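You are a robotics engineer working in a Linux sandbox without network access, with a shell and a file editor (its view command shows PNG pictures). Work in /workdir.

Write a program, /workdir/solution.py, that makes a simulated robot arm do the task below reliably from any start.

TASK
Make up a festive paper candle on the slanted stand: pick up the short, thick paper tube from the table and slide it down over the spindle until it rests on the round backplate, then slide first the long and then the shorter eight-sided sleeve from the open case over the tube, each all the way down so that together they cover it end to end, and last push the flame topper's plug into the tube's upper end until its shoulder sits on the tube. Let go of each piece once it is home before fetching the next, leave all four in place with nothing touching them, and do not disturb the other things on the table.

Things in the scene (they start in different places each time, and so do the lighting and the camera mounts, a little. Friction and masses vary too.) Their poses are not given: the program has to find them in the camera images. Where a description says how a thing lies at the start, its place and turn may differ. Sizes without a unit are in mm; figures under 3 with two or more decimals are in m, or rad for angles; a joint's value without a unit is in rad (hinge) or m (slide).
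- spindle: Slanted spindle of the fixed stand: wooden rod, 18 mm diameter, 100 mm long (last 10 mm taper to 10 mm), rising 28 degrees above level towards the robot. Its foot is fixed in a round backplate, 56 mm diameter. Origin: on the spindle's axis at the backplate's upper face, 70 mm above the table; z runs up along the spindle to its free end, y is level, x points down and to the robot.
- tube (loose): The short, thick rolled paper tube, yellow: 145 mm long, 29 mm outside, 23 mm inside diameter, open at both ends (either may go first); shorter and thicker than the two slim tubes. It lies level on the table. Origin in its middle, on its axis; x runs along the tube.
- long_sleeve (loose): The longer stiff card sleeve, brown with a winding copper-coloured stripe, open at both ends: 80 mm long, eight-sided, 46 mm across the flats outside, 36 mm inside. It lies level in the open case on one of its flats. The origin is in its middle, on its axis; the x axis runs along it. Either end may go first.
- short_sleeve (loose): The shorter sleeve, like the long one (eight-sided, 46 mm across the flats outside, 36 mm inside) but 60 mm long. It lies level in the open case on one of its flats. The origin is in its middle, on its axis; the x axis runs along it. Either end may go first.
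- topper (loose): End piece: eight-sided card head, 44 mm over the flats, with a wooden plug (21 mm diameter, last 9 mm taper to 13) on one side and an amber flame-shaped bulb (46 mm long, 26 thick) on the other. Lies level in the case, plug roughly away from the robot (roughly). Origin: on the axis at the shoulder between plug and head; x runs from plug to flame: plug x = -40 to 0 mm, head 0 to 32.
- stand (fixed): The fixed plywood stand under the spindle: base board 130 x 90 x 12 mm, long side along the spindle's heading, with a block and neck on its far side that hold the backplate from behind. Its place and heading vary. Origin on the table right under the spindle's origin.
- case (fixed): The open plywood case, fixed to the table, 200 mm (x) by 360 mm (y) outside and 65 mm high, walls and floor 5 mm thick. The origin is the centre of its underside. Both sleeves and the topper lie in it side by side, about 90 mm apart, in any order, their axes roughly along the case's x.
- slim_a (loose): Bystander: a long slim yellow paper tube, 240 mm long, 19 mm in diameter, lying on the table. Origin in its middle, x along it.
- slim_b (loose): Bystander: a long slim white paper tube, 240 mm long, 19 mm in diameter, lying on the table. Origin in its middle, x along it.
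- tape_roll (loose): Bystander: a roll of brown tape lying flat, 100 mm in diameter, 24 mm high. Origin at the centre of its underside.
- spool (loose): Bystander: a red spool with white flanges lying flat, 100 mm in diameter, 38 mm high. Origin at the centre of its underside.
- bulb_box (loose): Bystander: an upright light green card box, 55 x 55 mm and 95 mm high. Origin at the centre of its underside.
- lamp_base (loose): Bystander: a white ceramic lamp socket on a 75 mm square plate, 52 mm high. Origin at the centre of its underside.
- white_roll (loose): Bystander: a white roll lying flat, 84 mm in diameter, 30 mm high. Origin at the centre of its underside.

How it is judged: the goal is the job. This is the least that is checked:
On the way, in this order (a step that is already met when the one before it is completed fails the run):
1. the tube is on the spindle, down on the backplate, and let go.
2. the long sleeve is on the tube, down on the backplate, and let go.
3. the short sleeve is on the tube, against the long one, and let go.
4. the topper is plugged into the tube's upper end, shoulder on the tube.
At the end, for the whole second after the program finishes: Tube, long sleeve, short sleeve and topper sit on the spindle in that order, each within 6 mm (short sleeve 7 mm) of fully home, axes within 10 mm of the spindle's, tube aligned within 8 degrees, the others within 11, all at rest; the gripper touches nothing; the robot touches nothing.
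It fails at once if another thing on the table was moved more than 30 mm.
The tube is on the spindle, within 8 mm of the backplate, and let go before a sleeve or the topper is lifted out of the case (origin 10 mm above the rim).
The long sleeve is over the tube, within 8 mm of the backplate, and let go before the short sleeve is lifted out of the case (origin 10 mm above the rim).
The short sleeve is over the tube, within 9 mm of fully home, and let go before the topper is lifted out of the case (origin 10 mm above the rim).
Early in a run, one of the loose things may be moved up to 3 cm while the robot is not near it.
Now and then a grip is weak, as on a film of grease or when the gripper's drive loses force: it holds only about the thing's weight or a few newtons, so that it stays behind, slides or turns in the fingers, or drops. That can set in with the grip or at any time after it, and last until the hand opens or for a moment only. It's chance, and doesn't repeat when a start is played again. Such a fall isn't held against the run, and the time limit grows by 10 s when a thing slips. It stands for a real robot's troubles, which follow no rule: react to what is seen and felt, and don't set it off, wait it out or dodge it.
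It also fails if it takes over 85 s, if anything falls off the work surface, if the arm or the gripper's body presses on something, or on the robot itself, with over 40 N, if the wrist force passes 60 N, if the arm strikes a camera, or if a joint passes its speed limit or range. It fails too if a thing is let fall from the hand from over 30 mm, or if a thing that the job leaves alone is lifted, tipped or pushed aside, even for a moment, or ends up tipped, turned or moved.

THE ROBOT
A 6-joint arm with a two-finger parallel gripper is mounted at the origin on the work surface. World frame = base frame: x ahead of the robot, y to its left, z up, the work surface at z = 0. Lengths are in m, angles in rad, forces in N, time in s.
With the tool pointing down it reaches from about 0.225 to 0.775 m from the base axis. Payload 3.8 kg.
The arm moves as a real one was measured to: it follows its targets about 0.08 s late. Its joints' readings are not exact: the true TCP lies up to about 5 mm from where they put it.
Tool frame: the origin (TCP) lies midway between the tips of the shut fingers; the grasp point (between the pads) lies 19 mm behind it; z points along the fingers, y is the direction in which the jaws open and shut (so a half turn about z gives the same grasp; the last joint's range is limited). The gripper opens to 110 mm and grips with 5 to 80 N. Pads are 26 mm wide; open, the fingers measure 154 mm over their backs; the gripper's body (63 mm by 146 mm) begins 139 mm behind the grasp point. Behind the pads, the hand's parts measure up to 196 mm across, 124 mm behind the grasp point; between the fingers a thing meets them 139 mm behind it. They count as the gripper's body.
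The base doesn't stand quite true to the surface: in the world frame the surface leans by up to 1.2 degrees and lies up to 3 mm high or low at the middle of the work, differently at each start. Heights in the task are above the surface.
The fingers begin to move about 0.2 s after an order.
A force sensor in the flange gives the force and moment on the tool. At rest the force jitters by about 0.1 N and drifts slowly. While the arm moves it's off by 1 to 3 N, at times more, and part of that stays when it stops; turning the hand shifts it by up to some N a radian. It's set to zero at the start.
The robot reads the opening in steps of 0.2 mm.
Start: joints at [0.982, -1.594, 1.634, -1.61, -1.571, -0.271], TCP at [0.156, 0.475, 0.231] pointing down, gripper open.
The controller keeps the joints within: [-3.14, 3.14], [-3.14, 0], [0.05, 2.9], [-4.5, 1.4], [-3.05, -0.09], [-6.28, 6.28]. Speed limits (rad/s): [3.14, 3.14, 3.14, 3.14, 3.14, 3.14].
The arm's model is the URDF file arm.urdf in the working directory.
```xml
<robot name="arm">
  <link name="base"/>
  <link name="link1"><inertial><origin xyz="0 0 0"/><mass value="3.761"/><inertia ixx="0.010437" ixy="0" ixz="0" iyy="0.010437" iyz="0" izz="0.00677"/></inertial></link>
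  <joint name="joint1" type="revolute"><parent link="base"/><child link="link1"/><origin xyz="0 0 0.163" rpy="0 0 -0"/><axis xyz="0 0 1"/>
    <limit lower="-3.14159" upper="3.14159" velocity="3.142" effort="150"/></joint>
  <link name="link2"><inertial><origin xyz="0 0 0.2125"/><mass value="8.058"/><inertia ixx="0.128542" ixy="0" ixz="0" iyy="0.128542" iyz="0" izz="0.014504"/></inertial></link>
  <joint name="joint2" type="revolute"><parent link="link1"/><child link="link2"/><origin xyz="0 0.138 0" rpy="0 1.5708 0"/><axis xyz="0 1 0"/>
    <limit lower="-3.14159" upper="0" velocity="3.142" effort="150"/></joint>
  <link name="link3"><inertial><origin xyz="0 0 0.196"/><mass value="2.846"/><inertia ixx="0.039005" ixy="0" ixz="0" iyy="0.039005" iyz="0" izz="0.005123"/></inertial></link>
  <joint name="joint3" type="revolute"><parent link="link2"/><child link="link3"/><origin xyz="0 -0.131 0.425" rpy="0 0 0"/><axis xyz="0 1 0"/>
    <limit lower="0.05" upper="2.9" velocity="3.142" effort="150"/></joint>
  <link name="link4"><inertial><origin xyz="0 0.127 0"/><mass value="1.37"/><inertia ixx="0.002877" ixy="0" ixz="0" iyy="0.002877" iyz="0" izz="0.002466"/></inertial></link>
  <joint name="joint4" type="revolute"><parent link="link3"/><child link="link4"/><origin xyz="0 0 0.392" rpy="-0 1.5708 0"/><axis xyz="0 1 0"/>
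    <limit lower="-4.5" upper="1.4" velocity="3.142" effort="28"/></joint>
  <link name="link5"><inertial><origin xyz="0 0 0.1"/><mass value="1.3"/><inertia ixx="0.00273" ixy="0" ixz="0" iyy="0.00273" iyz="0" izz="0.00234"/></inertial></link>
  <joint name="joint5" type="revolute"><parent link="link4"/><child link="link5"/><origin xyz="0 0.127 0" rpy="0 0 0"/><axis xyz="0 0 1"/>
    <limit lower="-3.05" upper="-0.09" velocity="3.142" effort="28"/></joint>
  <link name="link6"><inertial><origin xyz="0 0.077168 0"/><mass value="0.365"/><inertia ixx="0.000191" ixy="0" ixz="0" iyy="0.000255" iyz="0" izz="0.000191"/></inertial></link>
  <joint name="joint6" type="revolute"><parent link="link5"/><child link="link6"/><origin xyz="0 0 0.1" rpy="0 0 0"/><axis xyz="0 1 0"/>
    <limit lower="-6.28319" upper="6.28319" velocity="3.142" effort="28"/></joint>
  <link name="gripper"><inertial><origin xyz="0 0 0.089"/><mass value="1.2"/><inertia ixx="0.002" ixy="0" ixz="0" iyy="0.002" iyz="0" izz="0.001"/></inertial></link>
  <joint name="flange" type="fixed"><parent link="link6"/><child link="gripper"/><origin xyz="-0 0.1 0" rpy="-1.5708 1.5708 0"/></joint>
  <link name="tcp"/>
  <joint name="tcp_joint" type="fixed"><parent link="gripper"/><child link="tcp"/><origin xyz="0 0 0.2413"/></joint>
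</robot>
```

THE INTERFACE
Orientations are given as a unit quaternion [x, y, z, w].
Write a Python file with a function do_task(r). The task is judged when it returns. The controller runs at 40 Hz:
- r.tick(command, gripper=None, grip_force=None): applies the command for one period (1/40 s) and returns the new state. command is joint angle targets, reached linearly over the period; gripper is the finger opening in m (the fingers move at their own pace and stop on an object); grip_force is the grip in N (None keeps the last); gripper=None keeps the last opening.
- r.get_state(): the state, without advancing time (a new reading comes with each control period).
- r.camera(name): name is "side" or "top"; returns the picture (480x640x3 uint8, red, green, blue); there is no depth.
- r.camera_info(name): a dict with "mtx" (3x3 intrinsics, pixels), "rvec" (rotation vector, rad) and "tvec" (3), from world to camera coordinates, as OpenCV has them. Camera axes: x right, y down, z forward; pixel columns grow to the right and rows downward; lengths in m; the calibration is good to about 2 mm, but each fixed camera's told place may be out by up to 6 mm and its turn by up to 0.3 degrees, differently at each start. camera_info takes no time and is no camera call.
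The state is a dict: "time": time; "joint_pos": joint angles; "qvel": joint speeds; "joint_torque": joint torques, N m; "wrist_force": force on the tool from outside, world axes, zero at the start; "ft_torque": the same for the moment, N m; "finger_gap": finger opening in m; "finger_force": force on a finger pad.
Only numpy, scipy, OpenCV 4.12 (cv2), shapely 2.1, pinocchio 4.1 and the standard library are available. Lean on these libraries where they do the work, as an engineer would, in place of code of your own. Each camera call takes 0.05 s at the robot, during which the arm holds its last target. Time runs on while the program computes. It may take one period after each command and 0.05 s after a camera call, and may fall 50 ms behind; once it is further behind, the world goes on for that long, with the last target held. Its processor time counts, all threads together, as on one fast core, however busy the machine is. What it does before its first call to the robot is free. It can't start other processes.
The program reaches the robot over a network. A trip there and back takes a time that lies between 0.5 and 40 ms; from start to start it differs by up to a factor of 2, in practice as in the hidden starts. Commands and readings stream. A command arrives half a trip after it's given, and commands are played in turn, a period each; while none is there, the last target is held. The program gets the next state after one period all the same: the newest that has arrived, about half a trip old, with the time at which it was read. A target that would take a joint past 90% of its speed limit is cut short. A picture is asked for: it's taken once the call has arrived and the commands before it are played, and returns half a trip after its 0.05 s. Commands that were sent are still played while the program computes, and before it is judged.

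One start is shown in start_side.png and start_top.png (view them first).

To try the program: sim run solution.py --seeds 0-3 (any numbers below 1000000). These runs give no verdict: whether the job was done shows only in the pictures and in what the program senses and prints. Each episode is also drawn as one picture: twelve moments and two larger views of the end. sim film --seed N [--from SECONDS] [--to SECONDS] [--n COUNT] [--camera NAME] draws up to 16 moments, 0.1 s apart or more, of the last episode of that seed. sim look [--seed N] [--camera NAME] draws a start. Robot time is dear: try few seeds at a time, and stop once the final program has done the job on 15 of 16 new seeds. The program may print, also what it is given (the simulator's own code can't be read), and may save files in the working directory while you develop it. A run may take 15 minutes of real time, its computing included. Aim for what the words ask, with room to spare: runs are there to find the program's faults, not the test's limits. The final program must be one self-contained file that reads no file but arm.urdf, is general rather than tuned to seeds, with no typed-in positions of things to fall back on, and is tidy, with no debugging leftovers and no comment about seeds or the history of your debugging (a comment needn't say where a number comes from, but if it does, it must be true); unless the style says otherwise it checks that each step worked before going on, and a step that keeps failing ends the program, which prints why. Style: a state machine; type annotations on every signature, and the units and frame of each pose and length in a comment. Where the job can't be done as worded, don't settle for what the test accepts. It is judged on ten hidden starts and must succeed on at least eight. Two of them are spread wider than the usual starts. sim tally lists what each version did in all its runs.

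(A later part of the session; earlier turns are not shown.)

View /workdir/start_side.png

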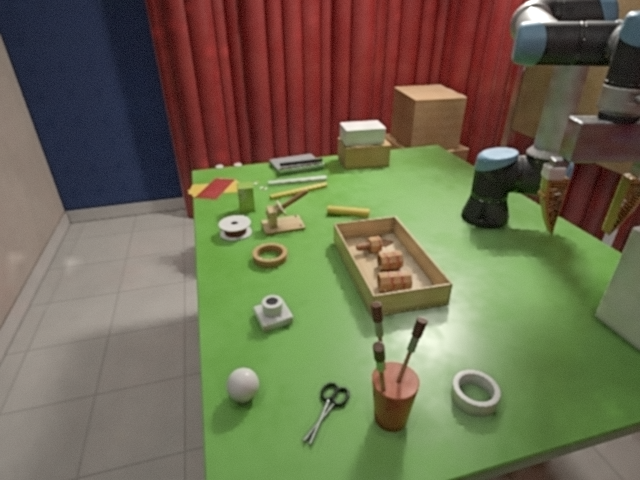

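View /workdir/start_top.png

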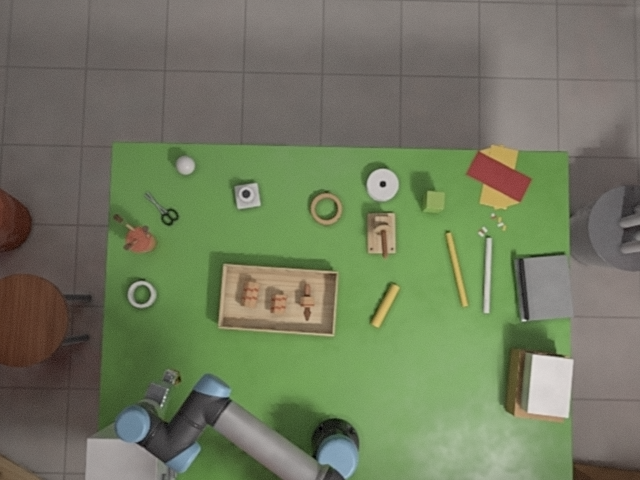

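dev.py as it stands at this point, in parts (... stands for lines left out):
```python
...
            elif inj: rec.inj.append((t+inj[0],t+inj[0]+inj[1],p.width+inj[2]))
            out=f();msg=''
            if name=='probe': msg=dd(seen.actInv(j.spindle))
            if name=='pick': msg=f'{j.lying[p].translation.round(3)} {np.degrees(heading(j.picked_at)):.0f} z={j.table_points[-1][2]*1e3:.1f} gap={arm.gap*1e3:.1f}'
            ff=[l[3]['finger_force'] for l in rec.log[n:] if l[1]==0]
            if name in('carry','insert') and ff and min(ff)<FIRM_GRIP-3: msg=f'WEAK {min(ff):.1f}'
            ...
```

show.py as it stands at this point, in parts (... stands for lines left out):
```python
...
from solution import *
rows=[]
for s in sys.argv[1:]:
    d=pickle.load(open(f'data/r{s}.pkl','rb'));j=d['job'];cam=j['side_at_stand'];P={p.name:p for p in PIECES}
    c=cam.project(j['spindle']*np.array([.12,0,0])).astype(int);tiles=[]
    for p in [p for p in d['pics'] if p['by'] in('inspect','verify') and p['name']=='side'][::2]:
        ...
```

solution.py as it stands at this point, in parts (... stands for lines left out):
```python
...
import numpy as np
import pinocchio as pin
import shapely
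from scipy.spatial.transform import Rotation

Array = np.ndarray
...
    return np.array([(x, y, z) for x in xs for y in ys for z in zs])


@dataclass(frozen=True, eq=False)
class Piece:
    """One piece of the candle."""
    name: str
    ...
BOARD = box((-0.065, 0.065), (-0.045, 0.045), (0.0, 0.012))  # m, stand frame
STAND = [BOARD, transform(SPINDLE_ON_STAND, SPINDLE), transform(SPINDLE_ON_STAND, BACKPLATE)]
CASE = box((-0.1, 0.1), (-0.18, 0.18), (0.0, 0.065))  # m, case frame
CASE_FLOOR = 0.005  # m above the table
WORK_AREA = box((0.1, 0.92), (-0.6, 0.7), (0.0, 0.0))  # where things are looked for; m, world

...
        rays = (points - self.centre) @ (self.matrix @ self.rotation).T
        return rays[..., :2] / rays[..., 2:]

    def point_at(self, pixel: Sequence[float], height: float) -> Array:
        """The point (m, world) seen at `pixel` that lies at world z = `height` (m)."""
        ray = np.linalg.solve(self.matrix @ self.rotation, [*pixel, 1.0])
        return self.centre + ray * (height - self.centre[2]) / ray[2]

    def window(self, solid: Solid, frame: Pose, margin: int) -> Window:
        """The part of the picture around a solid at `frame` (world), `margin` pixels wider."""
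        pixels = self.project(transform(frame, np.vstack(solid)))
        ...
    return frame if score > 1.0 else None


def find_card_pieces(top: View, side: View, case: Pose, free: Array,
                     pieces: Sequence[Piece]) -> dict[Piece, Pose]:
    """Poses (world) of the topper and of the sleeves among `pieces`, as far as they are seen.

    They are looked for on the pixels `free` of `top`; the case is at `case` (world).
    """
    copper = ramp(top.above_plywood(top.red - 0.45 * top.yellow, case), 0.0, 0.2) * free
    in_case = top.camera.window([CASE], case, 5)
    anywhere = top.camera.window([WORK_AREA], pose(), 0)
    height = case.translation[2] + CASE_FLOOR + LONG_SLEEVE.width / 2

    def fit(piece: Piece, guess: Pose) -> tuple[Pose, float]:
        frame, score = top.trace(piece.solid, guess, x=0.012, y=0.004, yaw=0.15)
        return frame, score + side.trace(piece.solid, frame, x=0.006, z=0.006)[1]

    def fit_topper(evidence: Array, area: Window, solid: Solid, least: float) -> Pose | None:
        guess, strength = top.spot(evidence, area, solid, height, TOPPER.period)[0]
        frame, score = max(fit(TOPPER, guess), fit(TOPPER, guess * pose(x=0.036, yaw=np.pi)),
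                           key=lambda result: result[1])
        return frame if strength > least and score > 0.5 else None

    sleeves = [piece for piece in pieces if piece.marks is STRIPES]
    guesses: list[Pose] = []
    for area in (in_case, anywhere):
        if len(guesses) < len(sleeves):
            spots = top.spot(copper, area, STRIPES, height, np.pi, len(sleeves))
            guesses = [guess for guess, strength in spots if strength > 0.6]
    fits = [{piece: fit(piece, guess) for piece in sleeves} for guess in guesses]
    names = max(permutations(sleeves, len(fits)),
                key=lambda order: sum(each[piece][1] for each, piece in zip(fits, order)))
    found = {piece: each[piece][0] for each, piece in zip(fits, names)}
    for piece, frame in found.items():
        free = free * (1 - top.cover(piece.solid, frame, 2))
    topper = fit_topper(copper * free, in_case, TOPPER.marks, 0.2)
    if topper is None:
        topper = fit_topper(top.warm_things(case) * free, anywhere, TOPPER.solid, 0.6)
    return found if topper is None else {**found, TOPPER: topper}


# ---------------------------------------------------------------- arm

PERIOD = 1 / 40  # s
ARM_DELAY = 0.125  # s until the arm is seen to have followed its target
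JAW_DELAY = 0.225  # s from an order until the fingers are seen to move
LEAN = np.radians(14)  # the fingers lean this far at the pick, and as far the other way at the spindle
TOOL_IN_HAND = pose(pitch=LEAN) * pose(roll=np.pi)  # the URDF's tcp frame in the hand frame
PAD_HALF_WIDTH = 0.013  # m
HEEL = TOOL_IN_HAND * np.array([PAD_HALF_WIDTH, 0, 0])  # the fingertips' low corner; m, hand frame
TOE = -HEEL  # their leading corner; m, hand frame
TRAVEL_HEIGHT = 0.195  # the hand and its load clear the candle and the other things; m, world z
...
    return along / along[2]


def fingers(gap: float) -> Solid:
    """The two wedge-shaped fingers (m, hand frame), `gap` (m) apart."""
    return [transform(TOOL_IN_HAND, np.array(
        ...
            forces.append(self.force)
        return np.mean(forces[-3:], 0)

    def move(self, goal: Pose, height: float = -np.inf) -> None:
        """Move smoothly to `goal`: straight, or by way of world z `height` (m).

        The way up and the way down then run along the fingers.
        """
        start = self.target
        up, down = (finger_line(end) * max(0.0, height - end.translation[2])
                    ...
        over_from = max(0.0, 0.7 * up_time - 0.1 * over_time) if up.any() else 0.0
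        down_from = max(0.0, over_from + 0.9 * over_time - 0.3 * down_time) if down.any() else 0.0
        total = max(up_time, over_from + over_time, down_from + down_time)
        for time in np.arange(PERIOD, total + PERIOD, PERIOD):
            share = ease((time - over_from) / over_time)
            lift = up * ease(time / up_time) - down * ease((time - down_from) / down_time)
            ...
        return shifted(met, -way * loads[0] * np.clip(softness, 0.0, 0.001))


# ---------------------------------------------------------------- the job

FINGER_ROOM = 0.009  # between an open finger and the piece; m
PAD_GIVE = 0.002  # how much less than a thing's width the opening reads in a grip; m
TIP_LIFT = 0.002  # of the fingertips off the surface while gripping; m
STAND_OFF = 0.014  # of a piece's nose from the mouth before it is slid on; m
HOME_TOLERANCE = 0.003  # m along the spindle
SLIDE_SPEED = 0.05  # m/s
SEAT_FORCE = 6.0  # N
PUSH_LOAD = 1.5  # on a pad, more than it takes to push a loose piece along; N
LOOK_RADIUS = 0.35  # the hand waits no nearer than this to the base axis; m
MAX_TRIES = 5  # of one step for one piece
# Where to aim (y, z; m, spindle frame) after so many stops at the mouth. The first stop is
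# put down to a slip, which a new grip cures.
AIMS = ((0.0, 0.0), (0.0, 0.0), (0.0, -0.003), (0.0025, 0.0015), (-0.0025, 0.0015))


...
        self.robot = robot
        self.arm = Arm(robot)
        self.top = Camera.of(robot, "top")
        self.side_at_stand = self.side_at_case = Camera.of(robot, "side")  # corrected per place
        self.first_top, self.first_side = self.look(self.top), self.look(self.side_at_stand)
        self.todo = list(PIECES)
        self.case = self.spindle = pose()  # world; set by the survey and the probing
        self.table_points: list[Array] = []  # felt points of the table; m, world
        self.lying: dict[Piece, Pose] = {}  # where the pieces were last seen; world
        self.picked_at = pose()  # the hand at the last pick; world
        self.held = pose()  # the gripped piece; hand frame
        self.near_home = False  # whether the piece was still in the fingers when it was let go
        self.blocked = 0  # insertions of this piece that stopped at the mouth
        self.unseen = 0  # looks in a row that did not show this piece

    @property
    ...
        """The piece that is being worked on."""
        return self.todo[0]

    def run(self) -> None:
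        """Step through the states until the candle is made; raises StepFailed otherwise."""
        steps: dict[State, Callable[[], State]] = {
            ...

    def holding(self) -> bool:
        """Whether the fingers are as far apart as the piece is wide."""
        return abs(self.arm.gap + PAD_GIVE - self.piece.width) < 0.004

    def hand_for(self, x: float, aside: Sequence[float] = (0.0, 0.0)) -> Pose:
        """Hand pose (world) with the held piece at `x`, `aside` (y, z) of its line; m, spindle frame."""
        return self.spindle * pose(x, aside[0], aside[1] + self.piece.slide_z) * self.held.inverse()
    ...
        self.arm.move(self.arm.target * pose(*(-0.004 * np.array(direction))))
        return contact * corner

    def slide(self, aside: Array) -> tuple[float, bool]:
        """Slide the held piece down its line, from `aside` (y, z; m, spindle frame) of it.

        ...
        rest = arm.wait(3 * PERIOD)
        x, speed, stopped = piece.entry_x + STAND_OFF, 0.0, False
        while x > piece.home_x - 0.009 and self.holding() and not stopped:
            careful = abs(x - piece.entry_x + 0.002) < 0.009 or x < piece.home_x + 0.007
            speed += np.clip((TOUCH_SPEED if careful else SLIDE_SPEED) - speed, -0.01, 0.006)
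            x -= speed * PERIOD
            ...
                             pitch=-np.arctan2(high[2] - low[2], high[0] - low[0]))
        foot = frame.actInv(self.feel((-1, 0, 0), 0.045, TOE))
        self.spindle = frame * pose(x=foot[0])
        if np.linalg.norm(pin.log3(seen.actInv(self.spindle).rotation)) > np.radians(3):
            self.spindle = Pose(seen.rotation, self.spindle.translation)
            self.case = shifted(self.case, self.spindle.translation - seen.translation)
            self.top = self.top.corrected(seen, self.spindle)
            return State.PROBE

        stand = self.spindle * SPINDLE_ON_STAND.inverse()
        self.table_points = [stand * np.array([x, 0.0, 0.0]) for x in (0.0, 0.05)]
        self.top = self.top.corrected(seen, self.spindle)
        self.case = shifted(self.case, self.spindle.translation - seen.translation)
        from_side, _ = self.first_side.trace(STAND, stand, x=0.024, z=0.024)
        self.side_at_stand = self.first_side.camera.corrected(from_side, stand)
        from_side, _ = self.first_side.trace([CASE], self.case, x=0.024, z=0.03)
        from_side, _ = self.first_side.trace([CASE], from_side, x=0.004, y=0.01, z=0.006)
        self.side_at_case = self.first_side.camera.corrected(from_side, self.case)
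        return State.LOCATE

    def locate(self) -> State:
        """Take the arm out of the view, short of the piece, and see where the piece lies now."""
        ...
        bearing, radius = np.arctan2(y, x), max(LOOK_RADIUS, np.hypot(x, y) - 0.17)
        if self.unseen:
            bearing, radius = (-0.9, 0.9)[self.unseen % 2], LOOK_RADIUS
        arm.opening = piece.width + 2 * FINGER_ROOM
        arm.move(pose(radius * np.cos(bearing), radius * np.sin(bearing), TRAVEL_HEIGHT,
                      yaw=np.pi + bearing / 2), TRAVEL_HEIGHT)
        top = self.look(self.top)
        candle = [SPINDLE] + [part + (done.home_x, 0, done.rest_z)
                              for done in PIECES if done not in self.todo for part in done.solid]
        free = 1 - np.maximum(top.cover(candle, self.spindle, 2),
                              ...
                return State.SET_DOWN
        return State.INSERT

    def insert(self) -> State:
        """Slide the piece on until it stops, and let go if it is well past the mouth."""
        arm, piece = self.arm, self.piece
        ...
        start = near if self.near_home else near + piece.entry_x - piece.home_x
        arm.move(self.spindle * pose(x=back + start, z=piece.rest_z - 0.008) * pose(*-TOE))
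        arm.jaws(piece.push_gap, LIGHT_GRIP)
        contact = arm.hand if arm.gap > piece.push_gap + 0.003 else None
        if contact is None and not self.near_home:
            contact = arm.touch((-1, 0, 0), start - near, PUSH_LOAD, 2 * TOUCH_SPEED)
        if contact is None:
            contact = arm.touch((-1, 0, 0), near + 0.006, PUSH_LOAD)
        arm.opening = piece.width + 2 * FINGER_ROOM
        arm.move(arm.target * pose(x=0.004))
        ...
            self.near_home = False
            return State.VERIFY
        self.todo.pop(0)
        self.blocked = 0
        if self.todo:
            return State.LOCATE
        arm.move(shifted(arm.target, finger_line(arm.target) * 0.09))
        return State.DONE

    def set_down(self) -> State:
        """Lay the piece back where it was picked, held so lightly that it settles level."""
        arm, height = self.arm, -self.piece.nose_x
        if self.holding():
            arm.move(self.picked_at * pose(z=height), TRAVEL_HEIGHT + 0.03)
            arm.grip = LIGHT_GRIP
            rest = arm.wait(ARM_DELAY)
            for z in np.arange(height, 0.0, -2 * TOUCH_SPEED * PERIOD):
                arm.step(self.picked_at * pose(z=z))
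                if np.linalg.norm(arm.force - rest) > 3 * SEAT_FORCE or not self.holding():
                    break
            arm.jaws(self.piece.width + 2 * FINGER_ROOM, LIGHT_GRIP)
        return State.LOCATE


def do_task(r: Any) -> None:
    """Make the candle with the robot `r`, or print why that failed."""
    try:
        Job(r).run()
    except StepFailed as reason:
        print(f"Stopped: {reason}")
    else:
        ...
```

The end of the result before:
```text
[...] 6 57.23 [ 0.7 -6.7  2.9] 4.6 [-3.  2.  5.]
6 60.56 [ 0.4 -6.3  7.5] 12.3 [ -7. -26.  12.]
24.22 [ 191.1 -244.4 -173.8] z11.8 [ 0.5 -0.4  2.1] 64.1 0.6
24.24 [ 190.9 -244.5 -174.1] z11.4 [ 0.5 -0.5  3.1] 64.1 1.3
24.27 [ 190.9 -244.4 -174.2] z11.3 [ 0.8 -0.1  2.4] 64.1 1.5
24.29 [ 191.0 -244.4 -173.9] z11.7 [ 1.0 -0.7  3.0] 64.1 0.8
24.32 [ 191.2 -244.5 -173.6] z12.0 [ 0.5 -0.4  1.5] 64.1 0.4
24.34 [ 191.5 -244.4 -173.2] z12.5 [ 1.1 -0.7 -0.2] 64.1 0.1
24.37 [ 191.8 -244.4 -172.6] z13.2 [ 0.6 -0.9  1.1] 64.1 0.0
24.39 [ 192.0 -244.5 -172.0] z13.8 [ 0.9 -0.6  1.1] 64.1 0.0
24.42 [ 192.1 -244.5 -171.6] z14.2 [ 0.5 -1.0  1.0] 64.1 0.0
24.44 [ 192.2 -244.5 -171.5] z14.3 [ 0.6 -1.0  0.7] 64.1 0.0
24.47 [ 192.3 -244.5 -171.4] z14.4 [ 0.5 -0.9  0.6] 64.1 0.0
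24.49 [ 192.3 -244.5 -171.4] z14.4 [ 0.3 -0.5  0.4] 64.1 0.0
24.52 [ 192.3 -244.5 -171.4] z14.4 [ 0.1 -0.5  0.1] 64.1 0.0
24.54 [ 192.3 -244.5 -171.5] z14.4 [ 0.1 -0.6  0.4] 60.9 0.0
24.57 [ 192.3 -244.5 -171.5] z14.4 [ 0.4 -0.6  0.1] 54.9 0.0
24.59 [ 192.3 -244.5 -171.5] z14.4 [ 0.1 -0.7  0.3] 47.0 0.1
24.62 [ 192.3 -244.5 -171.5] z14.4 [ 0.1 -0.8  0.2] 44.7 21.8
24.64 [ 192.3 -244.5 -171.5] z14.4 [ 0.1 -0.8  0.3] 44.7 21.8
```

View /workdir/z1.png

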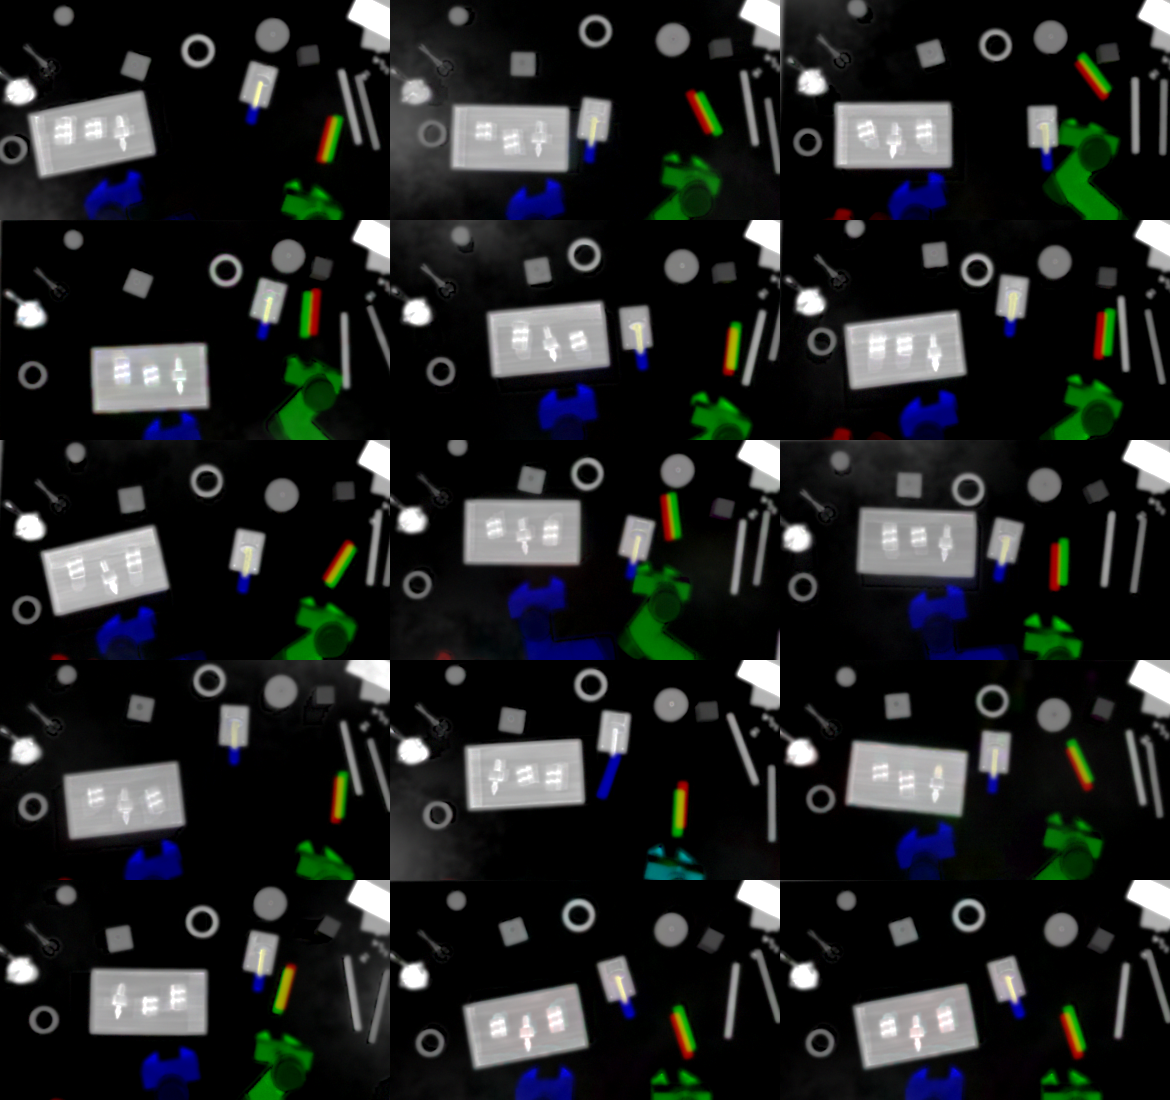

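```bash
cd /workdir; cp solution.py old/v2.py; python3 - <<'E'
s=open('solution.py').read()
def cut(a,b,new):
    global s
    i=s.index(a); j=s.index(b,i) if b else len(s); s=s[:i]+new+s[j:]
def rep(a,b):
    global s
    assert a in s,a; s=s.replace(a,b)
rep('''@dataclass(frozen=True, eq=False)
class Piece''','''def box_points(corners: Array) -> Array:
    """Points (m) about 4 mm apart that fill the box around `corners` (m)."""
    axes = [np.linspace(low, high, int((high - low) / 0.004) + 2)
            for low, high in zip(corners.min(0), corners.max(0))]
    return np.stack(np.meshgrid(*axes), -1).reshape(-1, 3)


@dataclass(frozen=True, eq=False)
class Piece''')
rep('CASE_FLOOR =','''CASE_WALLS = [wall for side in (-1, 1) for wall in (  # m, case frame
    box((side * 0.095, side * 0.1), (-0.18, 0.18), (0.0, 0.065)),
    box((-0.1, 0.1), (side * 0.175, side * 0.18), (0.0, 0.065)))]
CASE_FLOOR =''')
cut('    def point_at','    def window','''    def point_at(self, pixels: Array, height: float) -> Array:
        """The points (m, world) seen at `pixels` that lie at world z = `height` (m)."""
        rays = np.insert(pixels, 2, 1, axis=-1) @ np.linalg.inv(self.matrix @ self.rotation).T
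        return self.centre + rays * (height - self.centre[2]) / rays[..., 2:]

''')
cut('def find_card_pieces','# ---------------------------------------------------------------- arm','''def find_card_pieces(top: View, side: View, case: Pose, free: Array,
                     pieces: Sequence[Piece]) -> dict[Piece, Pose]:
    """Poses (world) of the topper and of the sleeves among `pieces`, as far as they are seen.

    They are looked for on the pixels `free` of `top`; the case is at `case` (world).
    """
    left, upper, width, depth = cv2.boundingRect((free > 0).astype(np.uint8))
    area = slice(upper, upper + depth), slice(left, left + width)
    copper = ramp(top.above_plywood(top.red - 0.45 * top.yellow, case), 0.0, 0.2) * free
    height = case.translation[2] + CASE_FLOOR + LONG_SLEEVE.width / 2

    def fit(piece: Piece, guess: Pose) -> tuple[Pose, float]:
        frame, score = top.trace(piece.solid, guess, x=0.01, y=0.004, yaw=0.15)
        return frame, score + side.trace(piece.solid, frame, x=0.006, z=0.006)[1]

    found = {}
    spots = top.spot(copper, area, TOPPER.marks, height, TOPPER.period, len(pieces))
    spots += top.spot(top.warm_things(case) * free, area, TOPPER.solid, height, np.pi)
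    toppers = [fit(TOPPER, guess * way) for guess, strength in spots if strength > 0.2
               for way in (pose(), pose(x=0.036, yaw=np.pi))]
    frame, score = max(toppers, key=lambda result: result[1], default=(pose(), 0.0))
    if score > 0.62:
        found[TOPPER] = frame
        copper *= 1 - top.cover(TOPPER.solid, frame, 2)

    sleeves = [piece for piece in pieces if piece.marks is STRIPES]
    fits = [{piece: fit(piece, guess) for piece in sleeves} for guess, strength
            in top.spot(copper, area, STRIPES, height, np.pi, len(sleeves)) if strength > 0.6]
    names = max(permutations(sleeves, len(fits)),
                key=lambda order: sum(each[piece][1] for each, piece in zip(fits, order)))
    return found | {piece: each[piece][0] for each, piece in zip(fits, names)}


def find_clutter(top: View, free: Array) -> Array:
    """Points (m, world) in whatever stands on the table on the pixels `free`."""
    contrast = cv2.morphologyEx(cv2.medianBlur(top.red, 3), cv2.MORPH_TOPHAT, np.ones((41, 41)))
    peak = cv2.dilate(contrast, np.ones((9, 9)))
    things = (contrast > np.maximum(0.1, peak / 2)) & (free > 0.9)
    green_box = cv2.morphologyEx((things & (peak < 0.25)).astype(np.uint8), cv2.MORPH_OPEN,
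                                 np.ones((7, 7)))
    return np.vstack([top.camera.point_at(np.argwhere(mask)[:, ::-1], 0.01) + (0, 0, rise)
                      for mask, rise in ((things, 0.01), (green_box, 0.085))])


''')
cut('def fingers(gap','class Arm','''def finger_thickness(height: Array | float) -> Array | float:
    """A wedge-shaped finger's thickness (m) at `height` (m) behind its tip."""
    return 0.005 + 0.28 * height


def hand_parts(gap: float) -> Solid:
    """The gripper's body and its two fingers (m, hand frame), `gap` (m) apart."""
    fingers = [np.array([(x, side * (gap / 2 + y), -height)
                         for x in (-PAD_HALF_WIDTH, PAD_HALF_WIDTH)
                         for height in (0.0, FINGER_LENGTH)
                         for y in (0.0, finger_thickness(height))]) for side in (-1, 1)]
    return [transform(TOOL_IN_HAND, part) for part in (*fingers, GRIPPER_BODY)]


def clearance(hand: Pose, gap: float, points: Array) -> float:
    """How far (m) `points` (m, world) stay from a hand coming down to `hand` (world), `gap` open."""
    x, y, z = transform((hand * TOOL_IN_HAND).inverse(), points).T
    fingers = np.max([abs(x) - PAD_HALF_WIDTH, abs(y) - gap / 2 - finger_thickness(-z), z], 0)
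    body = (np.stack([abs(x), abs(y), z], 1) - GRIPPER_BODY.max(0)).max(1)
    return float(np.minimum(fingers, body).min(initial=1.0))


''')
rep('HEEL = TOOL','FINGER_LENGTH = 0.14  # m\nGRIPPER_BODY = box((-0.032, 0.032), (-0.098, 0.098), (-0.24, -FINGER_LENGTH))  # m, tcp frame\nHEEL = TOOL')
rep('def move(self, goal: Pose, height: float = -np.inf) -> None:','def move(self, goal: Pose, height: float = -np.inf, pace: float = 1.0) -> None:')
rep("then run along the fingers.\n","then run along the fingers. `pace` scales the speed.\n")
rep('np.arange(PERIOD, total + PERIOD, PERIOD)','np.arange(1, total / (pace * PERIOD) + 1) * pace * PERIOD')
rep('''# ---------------------------------------------------------------- the job

FINGER_ROOM = 0.009  # between an open finger and the piece; m
''','''# ---------------------------------------------------------------- grasps

FINGER_ROOM = 0.009  # between an open finger and the piece; m
TIGHT_ROOM = 0.005  # the same where space is short; m
TIP_LIFT = 0.002  # of the fingertips off the surface while gripping; m
MARGIN = 0.004  # wanted between the hand and other things; m


@dataclass(frozen=True)
class Grasp:
    """A way to grip a piece that lies level."""
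    hand: Pose    # piece frame
    width: float  # of the piece between the pads; m
    gap: float    # the opening on the way down; m
    direct: bool  # whether the piece can be slid on so, or must first be laid down in the open


def list_grasps(piece: Piece) -> list[Grasp]:
    """The grasps of a piece, the plainest first."""
    holds = [(piece.grip_x, 0.0, piece.width)]  # x (m, piece frame), turn (rad), width (m)
    if piece is TOPPER:
        holds.append((-0.02, 0.0, 0.021))
    else:
        holds += [(side * 0.45 * piece.back_x, 0.0, piece.width) for side in (1, -1)]
    if piece.marks is STRIPES:
        holds.append((0.0, np.pi / 2, 2 * piece.back_x))
    ranked = []
    for (x, turn, width), room, pitch, roll in product(
            holds, (FINGER_ROOM, TIGHT_ROOM), (0.0, -0.25, 0.3, -0.5, -0.8),
            (0.0, 0.2, -0.2, 0.35, -0.35)):
        gap, tilt = width + 2 * room, pose(x=x, yaw=turn) * pose(roll=roll) * pose(pitch=pitch)
        lowest = transform(tilt, np.vstack(hand_parts(gap)))[:, 2].min()
        depth = piece.width / 2 - TIP_LIFT + lowest  # of the TCP below the piece's axis; m
        direct = width == piece.width and not pitch and not roll
        cost = (5 * (not direct) + abs(pitch) + 3 * abs(roll) + 15 * abs(x - piece.grip_x)
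                + 0.3 * (room < FINGER_ROOM))
        if depth > 0.003:
            hand = shifted(tilt, -depth * finger_line(tilt))
            ranked.append((cost, Grasp(hand, width, gap, direct)))
    return [grasp for _, grasp in sorted(ranked, key=lambda entry: entry[0])]


GRASPS = {piece: list_grasps(piece) for piece in PIECES}


def choose_grasp(piece: Piece, lying: Pose, obstacles: Array) -> Grasp:
    """The plainest grasp of a piece at `lying` (world) that clears `obstacles` (m, world)."""
    near = obstacles[np.linalg.norm(obstacles - lying.translation, axis=1) < 0.2]
    near = near[np.linalg.norm((near - lying.translation)[:, :2], axis=1) < 0.08 + near[:, 2]]
    best, most = None, -MARGIN
    for grasp in GRASPS[piece]:
        hand = lying * grasp.hand
        wrist = hand * TOOL_IN_HAND * np.array([0.0, 0.0, -0.34])  # m, world
        if not 0.25 < np.hypot(*wrist[:2]) < 0.8:
            continue
        room = clearance(hand, grasp.gap, near)
        if room > MARGIN:
            return grasp
        if room > most + 0.001:
            best, most = grasp, room
    if best is None:
        raise StepFailed(f"the fingers cannot get at the {piece.name} where it lies")
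    return best


# ---------------------------------------------------------------- the job

''')
rep("TIP_LIFT = 0.002  # of the fingertips off the surface while gripping; m\nSTAND_OFF","CARRY_PACE = 0.75  # of the empty hand's speed\nSTAND_OFF")
rep("MAX_TRIES = 5  # of one step for one piece","MAX_TRIES = 6  # of one step for one piece")
rep("(0.0025, 0.0015), (-0.0025, 0.0015))","(0.0, 0.003), (0.003, 0.0), (-0.003, 0.0))")
cut("        self.picked_at = pose()","    @property","""        self.obstacles = np.zeros((0, 3))  # points in all but this piece; m, world
        self.grasp = GRASPS[TUBE][0]  # how this piece is held
        self.near_home = False  # whether it stayed in the fingers to the end of its insertion
        self.regripped = False  # whether it was laid down for looking shifted
        self.picks = 0  # how often it was picked
        self.blocked = 0  # its insertions that stopped at the mouth
        self.unseen = 0  # looks in a row that did not show it

""")
rep("    def run(self)",'''    @property
    def held(self) -> Pose:
        """The gripped piece in the hand frame."""
        return self.grasp.hand.inverse()

    def run(self)''')
rep("PAD_GIVE - self.piece.width) < 0.004","PAD_GIVE - self.grasp.width) < 0.005")
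rep("    def hand_for(self",'''    def candle(self) -> Solid:
        """The spindle with the pieces that are home; m, spindle frame."""
        return [SPINDLE, BACKPLATE] + [part + (done.home_x, 0, done.rest_z) for done in PIECES
                                       if done not in self.todo for part in done.solid]

    def floor_under(self, frame: Pose) -> float:
        """Height (m) above the table of what a piece at `frame` (world) lies on."""
        inside = np.abs(self.case.actInv(frame).translation) < CASE.max(0)
        return CASE_FLOOR if inside[:2].all() else 0.0

    def open_place(self) -> Pose:
        """A pose (world) on the table for the piece, nearby, in easy reach and with room around."""
        places = np.array([(radius * np.cos(bearing), radius * np.sin(bearing))
                           for radius in (0.38, 0.44, 0.5) for bearing in np.arange(-1, 0.6, 0.1)])
        room, _ = KDTree(self.obstacles[:, :2]).query(places)
        distance = np.linalg.norm(places - self.arm.target.translation[:2], axis=1)
        x, y = places[np.argmax(np.minimum(room, 0.12) - 0.02 * distance)]
        return self.on_table(pose(x, y, yaw=np.arctan2(-y, -x)), self.piece.width / 2)

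    def hand_for(self''')
rep("x < piece.home_x + 0.007","x < piece.home_x + 0.009")
rep('''        from_side, _ = self.first_side.trace(STAND, stand, x=0.024, z=0.024)
        self.side_at_stand = self.first_side.camera.corrected(from_side, stand)
''','''        from_side, _ = self.first_side.trace([SPINDLE], self.spindle, [transform(self.case, CASE)],
                                             x=0.02, z=0.02)
        self.side_at_stand = self.first_side.camera.corrected(from_side, self.spindle)
''')
cut("        if np.linalg.norm(pin.log3(seen","        from_side, _ = self.first_side.trace([SP",'''        self.top = self.top.corrected(seen, self.spindle)
        self.case = shifted(self.case, self.spindle.translation - seen.translation)
        if np.linalg.norm(pin.log3(seen.actInv(self.spindle).rotation)) > np.radians(3):
            self.report("the spindle's felt direction is not the seen one")
            self.spindle = Pose(seen.rotation, self.spindle.translation)
            return State.PROBE

        stand = self.spindle * SPINDLE_ON_STAND.inverse()
        self.table_points = [stand * np.array([x, 0.0, 0.0]) for x in (0.0, 0.05)]
''')
cut("        candle = [SPINDLE] +","    def insert(self",'''        free = top.cover([WORK_AREA], pose()) * (1 - np.maximum(
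            top.cover(self.candle(), self.spindle, 1), top.cover(hand_parts(arm.gap), arm.target, 3)))
        if piece is TUBE:
            tube = find_tube(top, self.case, free)
            found = {} if tube is None else {TUBE: tube}
        else:
            new = cv2.morphologyEx((top.red - self.first_top.red > 0.08).astype(np.float32),
                                   cv2.MORPH_OPEN, np.ones((2, 2)))
            where = np.maximum(cv2.dilate(new, np.ones((9, 9))), top.cover([CASE], self.case))
            found = find_card_pieces(top, self.look(self.side_at_case), self.case, free * where,
                                     self.todo)
        for other, seen in found.items():
            frame = self.on_table(seen, self.floor_under(seen) + other.width / 2)
            self.lying[other] = frame if other is TOPPER else towards_robot(frame)
        if piece not in found:
            self.unseen += 1
            self.report("not seen lying flat anywhere")
            return State.LOCATE

        self.unseen = 0
        stand = self.spindle * SPINDLE_ON_STAND.inverse()
        for solid, frame in (([CASE], self.case), (STAND, stand), (piece.solid, found[piece])):
            free *= 1 - top.cover(solid, frame, 2)
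        known = [(CASE_WALLS, self.case), ([BOARD], stand), (self.candle(), self.spindle)]
        known += [(other.solid, self.lying[other]) for other in found if other is not piece]
        self.obstacles = np.vstack([find_clutter(top, free)] + [
            transform(frame, box_points(part)) for solid, frame in known for part in solid])
        return State.PICK

    def pick(self) -> State:
        """Straddle the piece, touch the surface it lies on, lift the tips a little and grip."""
        arm, piece, lying = self.arm, self.piece, self.lying[self.piece]
        self.grasp = grasp = choose_grasp(piece, lying, self.obstacles)
        goal, arm.opening = lying * grasp.hand, grasp.gap
        above, contact = shifted(goal, (0, 0, 0.008)), None
        self.picks += 1
        if self.picks == 1 and grasp.direct:
            arm.move(above, TRAVEL_HEIGHT)
        else:
            along = TOOL_IN_HAND.rotation[:, 2]
            arm.move(above * pose(*(-0.06 * along)), TRAVEL_HEIGHT)
            contact = arm.touch(along, 0.06, PUSH_LOAD, 2.5 * TOUCH_SPEED)
        if contact is None:
            contact = arm.touch(-goal.rotation[2], 0.025, load=0.5)
        if contact is None:
            raise StepFailed(f"the fingertips meet no surface beside the {piece.name}")
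        high = contact.translation[2] + TIP_LIFT - goal.translation[2]  # of the surface met; m
        if self.picks == 1:
            below = self.floor_under(lying) + piece.width / 2
            self.table_points.append(lying.translation + (0, 0, high - below))
        elif high > 0.007:
            self.grasp = replace(grasp, hand=shifted(grasp.hand, (0, 0, high)), direct=False)
        gripping = shifted(Pose(goal.rotation, contact.translation), (0, 0, TIP_LIFT))
        self.lying[piece] = gripping * self.held
        arm.step(gripping)
        arm.jaws(0.0, FIRM_GRIP)
        if not self.holding():
            self.report("the grip missed")
            arm.jaws(grasp.gap, FIRM_GRIP)
            return State.LOCATE
        self.draw_out()
        return State.CARRY if self.grasp.direct else State.SET_DOWN

    def carry(self) -> State:
        """Bring the piece in line with the spindle, just short of the mouth."""
        self.arm.move(self.hand_for(self.piece.entry_x + STAND_OFF), TRAVEL_HEIGHT, CARRY_PACE)
        self.arm.wait(ARM_DELAY)
        if self.holding():
            return State.INSPECT
        self.report("slipped out of the fingers")
        return State.LOCATE

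    def inspect(self) -> State:
        """See from the side whether the piece has slid or turned far in the fingers.

        The view can mislead, so it is believed once per piece; after that, touch decides.
        """
        side, hand = self.look(self.side_at_stand), self.arm.target
        hidden = [transform(hand, part) for part in hand_parts(self.arm.gap)]
        solid, expected = self.piece.solid, hand * self.held
        _, in_place = side.trace(solid, expected, hidden, x=0.008, z=0.004, pitch=0.05)
        if in_place < 0.35 and not self.regripped:
            _, elsewhere = side.trace(solid, expected, hidden, x=0.01, z=0.014, pitch=0.9)
            if elsewhere > in_place + 0.12 or in_place < 0.15:
                self.report("has shifted in the fingers")
                self.regripped = True
                return State.SET_DOWN
        return State.INSERT

''')
rep("    def slide(self",'''    def draw_out(self) -> None:
        """If the gripped piece lies under the candle, draw it clear just above the table."""
        stand = self.spindle * SPINDLE_ON_STAND.inverse()
        corners = transform(stand.actInv(self.arm.target * self.held), np.vstack(self.piece.solid))
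        low, high = corners.min(0), corners.max(0)
        tip = transform(SPINDLE_ON_STAND, np.vstack(self.candle()))[:, 0].max()  # m, stand frame
        if low[0] < tip and high[0] > 0 and low[1] < 0.025 and high[1] > -0.025:
            self.arm.move(shifted(self.arm.target, (0, 0, 0.005)))
            way = stand.rotation[:, 0] * (tip - low[0])
            self.arm.move(shifted(self.arm.target, way), pace=0.5)

    def slide(self''')
rep("        self.blocked = 0\n        if self.todo","        self.picks, self.blocked, self.regripped = 0, 0, False\n        if self.todo")
cut("        contact = arm.hand if arm.gap","        arm.opening = piece.width",'''        if arm.state["finger_force"] > PUSH_LOAD:
            self.report("stayed behind")
            arm.jaws(piece.width + 2 * FINGER_ROOM, LIGHT_GRIP)
            self.near_home = False
            return State.VERIFY
        contact = None
        if not self.near_home:
            contact = arm.touch((-1, 0, 0), start - near, PUSH_LOAD, 2.5 * TOUCH_SPEED)
        if contact is None:
            contact = arm.touch((-1, 0, 0), near + 0.006, PUSH_LOAD)
''')
cut("    def set_down","def do_task",'''    def set_down(self) -> State:
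        """Lay the piece down for a new grip, held so lightly at the end that it settles level."""
        arm, piece = self.arm, self.piece
        where_picked = self.grasp.direct and self.picks == 1
        self.lying[piece] = self.lying[piece] if where_picked else self.open_place()
        goal, hang = self.lying[piece] * self.grasp.hand, -piece.nose_x
        arm.move(shifted(goal, (0, 0, hang)), TRAVEL_HEIGHT + 0.02, CARRY_PACE)
        rest = arm.wait(ARM_DELAY)
        for z in np.arange(hang, 0.0, -2 * TOUCH_SPEED * PERIOD):
            force = np.linalg.norm(arm.force - rest)
            if force > 3 * SEAT_FORCE or not self.holding():
                break
            if force > SEAT_FORCE / 2:
                arm.grip = LIGHT_GRIP
            arm.step(shifted(goal, (0, 0, z)))
        arm.jaws(self.grasp.gap, LIGHT_GRIP)
        return State.LOCATE


''')
rep("from scipy.spatial.transform","from scipy.spatial import KDTree\nfrom scipy.spatial.transform")
open('solution.py','w').write(s)
d=open('dev.py').read()
d=d.replace("{np.degrees(heading(j.picked_at)):.0f}","{np.degrees(heading(j.lying[p])):.0f} {'' if j.grasp is GRASPS[p][0] else (dd(j.grasp.hand),round(j.grasp.gap,3),j.grasp.direct)} room={1e3*clearance(j.lying[p]*j.grasp.hand,j.grasp.gap,j.obstacles):.0f}")
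open('dev.py','w').write(d)
E
sed -i 's/fingers(/hand_parts(/' show.py
cat > t6.py <<'E'
# replay every LOCATE look offline
import solution as S
from solution import *
import pickle,time,sys,builtins
def mx(*a,**k):
    if 'default' in k: print('  T',np.round(sorted([x[1] for x in a[0]])[::-1][:4],2),end='')
    return builtins.max(*a,**k)
S.max=mx
for s in sys.argv[1:]:
    d=pickle.load(open(f'data/r{s}.pkl','rb'))
    class R:
        q=list(d['pics'][:4])
        get_state=lambda s:d['log'][0][3]
        camera_info=lambda s,n:d['info'][n]
        def camera(s,n): p=s.q.pop(0);assert p['name']==n;return p['im']
    r=R();j=Job(r)
    for k in('top','side_at_stand','side_at_case','case','spindle'):setattr(j,k,d['job'][k])
    j.table_points=[(j.spindle*SPINDLE_ON_STAND.inverse()).translation.copy()];j.arm.move=lambda *a:None
    r.q=[p for p in d['pics'] if p['by']=='locate']
    while r.q:
        p=r.q[0];j.todo=list(PIECES[[x.name for x in PIECES].index(p['piece']):]);j.arm.target=p['hand'];t=time.process_time()
        print(s,p['piece'][:5],end='');st=j.locate();t1=time.process_time()
        if st is State.PICK:
            L=j.lying[j.piece];g=choose_grasp(j.piece,L,j.obstacles)
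            print(' ',L.translation[:2].round(3),round(np.degrees(heading(L))),[x is g for x in GRASPS[j.piece]].index(True),g.direct,round(clearance(L*g.hand,g.gap,j.obstacles)*1e3),'%.2f %.2f'%(t1-t,time.process_time()-t1))
E
OMP_NUM_THREADS=1 python3 t6.py 0 13 3 11 22 27 7 10 21 25 5 6 12
```

```text
0 tube  [ 0.472 -0.351] 164 0 True 29 0.41 0.01
0 long   T [0.88 0.88 0.79 0.79]  [0.5   0.503] 175 0 True 20 1.00 0.01
0 short  T [0.88 0.88 0.79 0.79]  [0.505 0.404] -178 0 True 17 0.93 0.01
0 toppe  T [0.88 0.8  0.37 0.31]  [0.513 0.318] -172 0 True 32 0.82 0.01
13 tube  [ 0.546 -0.301] -155 0 True 68 0.39 0.00
13 long   T [0.9  0.72 0.29 0.23]  [0.461 0.333] -179 0 True 16 0.71 0.01
13 short  T [0.89 0.73 0.25 0.2 ]  [0.497 0.423] 175 0 True 27 0.58 0.01
13 toppe  T [0.9  0.72 0.3  0.2 ]  [0.488 0.243] 178 0 True 30 0.51 0.01
3 tube  [ 0.676 -0.269] -143 0 True 5 0.40 0.01
3 long   T [0.98 0.98 0.85 0.85]  [0.474 0.275] 180 0 True 20 0.84 0.01
3 short  T [0.97 0.97 0.86 0.84]  [0.479 0.463] -173 0 True 19 0.76 0.01
3 toppe  T [0.98 0.84 0.18 0.15]  [0.461 0.366] 176 0 True 47 0.67 0.01
11 tube  [ 0.62  -0.253] 175 0 True 30 0.37 0.01
11 long   T [0.94 0.94 0.81 0.81]  [0.44 0.34] -177 0 True 18 0.96 0.01
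11 short  T [0.94 0.94 0.81 0.81]  [0.428 0.248] -171 0 True 14 0.88 0.01
11 toppe  T [0.99 0.84 0.28 0.23]  [0.442 0.159] -177 0 True 29 0.55 0.01
22 tube  [ 0.513 -0.364] 172 0 True 17 0.38 0.00
22 long   T [0.94 0.94 0.82 0.82]  [0.549 0.311] 176 0 True 20 0.73 0.01
22 short  T [0.94 0.94 0.82 0.82]  [0.531 0.129] -167 0 True 17 0.80 0.01
22 toppe  T [0.98 0.86 0.26 0.25]  [0.541 0.221] -166 0 True 41 0.58 0.01
27 tube  [ 0.548 -0.324] 176 0 True 6 0.38 0.00
27 long   T [1.01 1.01 0.91 0.91]  [0.488 0.417] -176 0 True 16 0.74 0.01
27 short  T [1.01 1.01 0.91 0.91]  [0.492 0.329] -175 0 True 20 0.62 0.01
27 toppe  T [1.03 0.93 0.38 0.29]  [0.485 0.236] -173 0 True 33 0.54 0.01
7 tube  [ 0.529 -0.356] 150 0 True 44 0.39 0.01
7 long   T [0.99 0.98 0.86 0.86]  [0.531 0.301] -170 0 True 16 0.74 0.01
7 short  T [1.01 1.01 0.9  0.9 ]  [0.495 0.483] -162 0 True 22 0.70 0.01
7 toppe  T [1.02 0.9  0.43 0.42]  [0.486 0.384] -154 0 True 32 0.58 0.01
10 tube  [ 0.666 -0.205] -172 0 True 31 0.33 0.01
10 long   T [0.86 0.71 0.31 0.27]  [0.599 0.191] 178 0 True 12 0.53 0.01
10 short  T [0.88 0.74 0.35 0.34]  [0.607 0.371] -169 0 True 16 0.45 0.01
10 short  T [0.88 0.74 0.36 0.34]  [0.608 0.368] -170 0 True 14 0.44 0.01
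10 toppe  T [0.89 0.74 0.18 0.11]  [0.603 0.28 ] -171 0 True 46 0.40 0.00
21 tube  [ 0.537 -0.204] 177 0 True 70 0.34 0.00
21 long   T [0.92 0.81 0.31 0.27]  [0.628 0.347] -178 0 True 18 0.49 0.01
21 short  T [0.92 0.81 0.42 0.38]  [0.622 0.255] -177 0 True 12 0.42 0.01
21 toppe  T [0.94 0.83 0.33 0.32]  [0.619 0.167] 172 0 True 34 0.41 0.01
25 tube  [ 0.46  -0.376] 173 0 True 13 0.26 0.00
25 long   T [0.89 0.79 0.35 0.28]  [0.459 0.225] -168 0 True 23 0.49 0.01
25 short  T [0.92 0.74 0.17 0.14]  [0.474 0.41 ] -172 0 True 16 0.37 0.01
25 toppe  T [0.92 0.73 0.27 0.22]  [0.456 0.318] -177 0 True 48 0.31 0.01
5 tube  [ 0.42  -0.207] 175 0 True 97 0.22 0.00
5 tube  [0.541 0.012] 160 0 True 23 0.21 0.00
5 long   T [0.93 0.93 0.71 0.71]  [0.536 0.189] 178 0 True 14 0.47 0.01
5 short  T [0.93 0.93 0.72 0.72]  [0.547 0.279] -172 0 True 17 0.42 0.01
5 short  T [0.94 0.94 0.75 0.75]  [0.505 0.151] 160 3 True 5 0.43 0.01
5 short  T [0.94 0.94 0.74 0.74]  [0.505 0.151] 163 3 True 5 0.45 0.01
5 short  T [0.95 0.95 0.74 0.74]  [0.505 0.152] 161 3 True 6 0.46 0.01
5 short  T [0.95 0.94 0.73 0.73]  [0.505 0.152] 162 3 True 6 0.49 0.01
6 tube  [ 0.607 -0.253] -155 0 True 80 0.22 0.00
6 long   T [0.97 0.96 0.83 0.83]  [0.531 0.299] -178 0 True 13 0.39 0.01
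6 long   T [1.   1.   0.86 0.86]  1.0 s  long sleeve: not seen lying flat anywhere
6 short  T [1.   1.   0.88 0.88]  [0.564 0.384] -179 0 True 34 0.36 0.01
6 toppe  T [0.97 0.84 0.22 0.15]  [0.547 0.202] 174 0 True 28 0.32 0.01
6 toppe  T [0.83 0.73 0.21 0.15]  [0.511 0.156] -166 45 False 4 0.33 0.05
6 toppe  T [0.83 0.74 0.26 0.16]  [0.511 0.156] -165 39 False 4 0.36 0.04
6 toppe  T [0.83 0.76 0.26 0.15]  [0.511 0.156] -165 39 False 4 0.37 0.04
6 toppe  T [0.83 0.75 0.26 0.15]  [0.511 0.156] -165 39 False 4 0.35 0.04
12 tube  [ 0.567 -0.197] 165 0 True 25 0.22 0.00
12 long   T [0.96 0.96 0.79 0.79]  [0.542 0.14 ] 178 0 True 13 0.40 0.01
12 short  T [0.95 0.95 0.79 0.79]  [0.515 0.227] 177 0 True 29 0.40 0.01
12 toppe  T [1.01 0.84 0.35 0.21]  [0.548 0.322] 173 0 True 20 0.33 0.01
```

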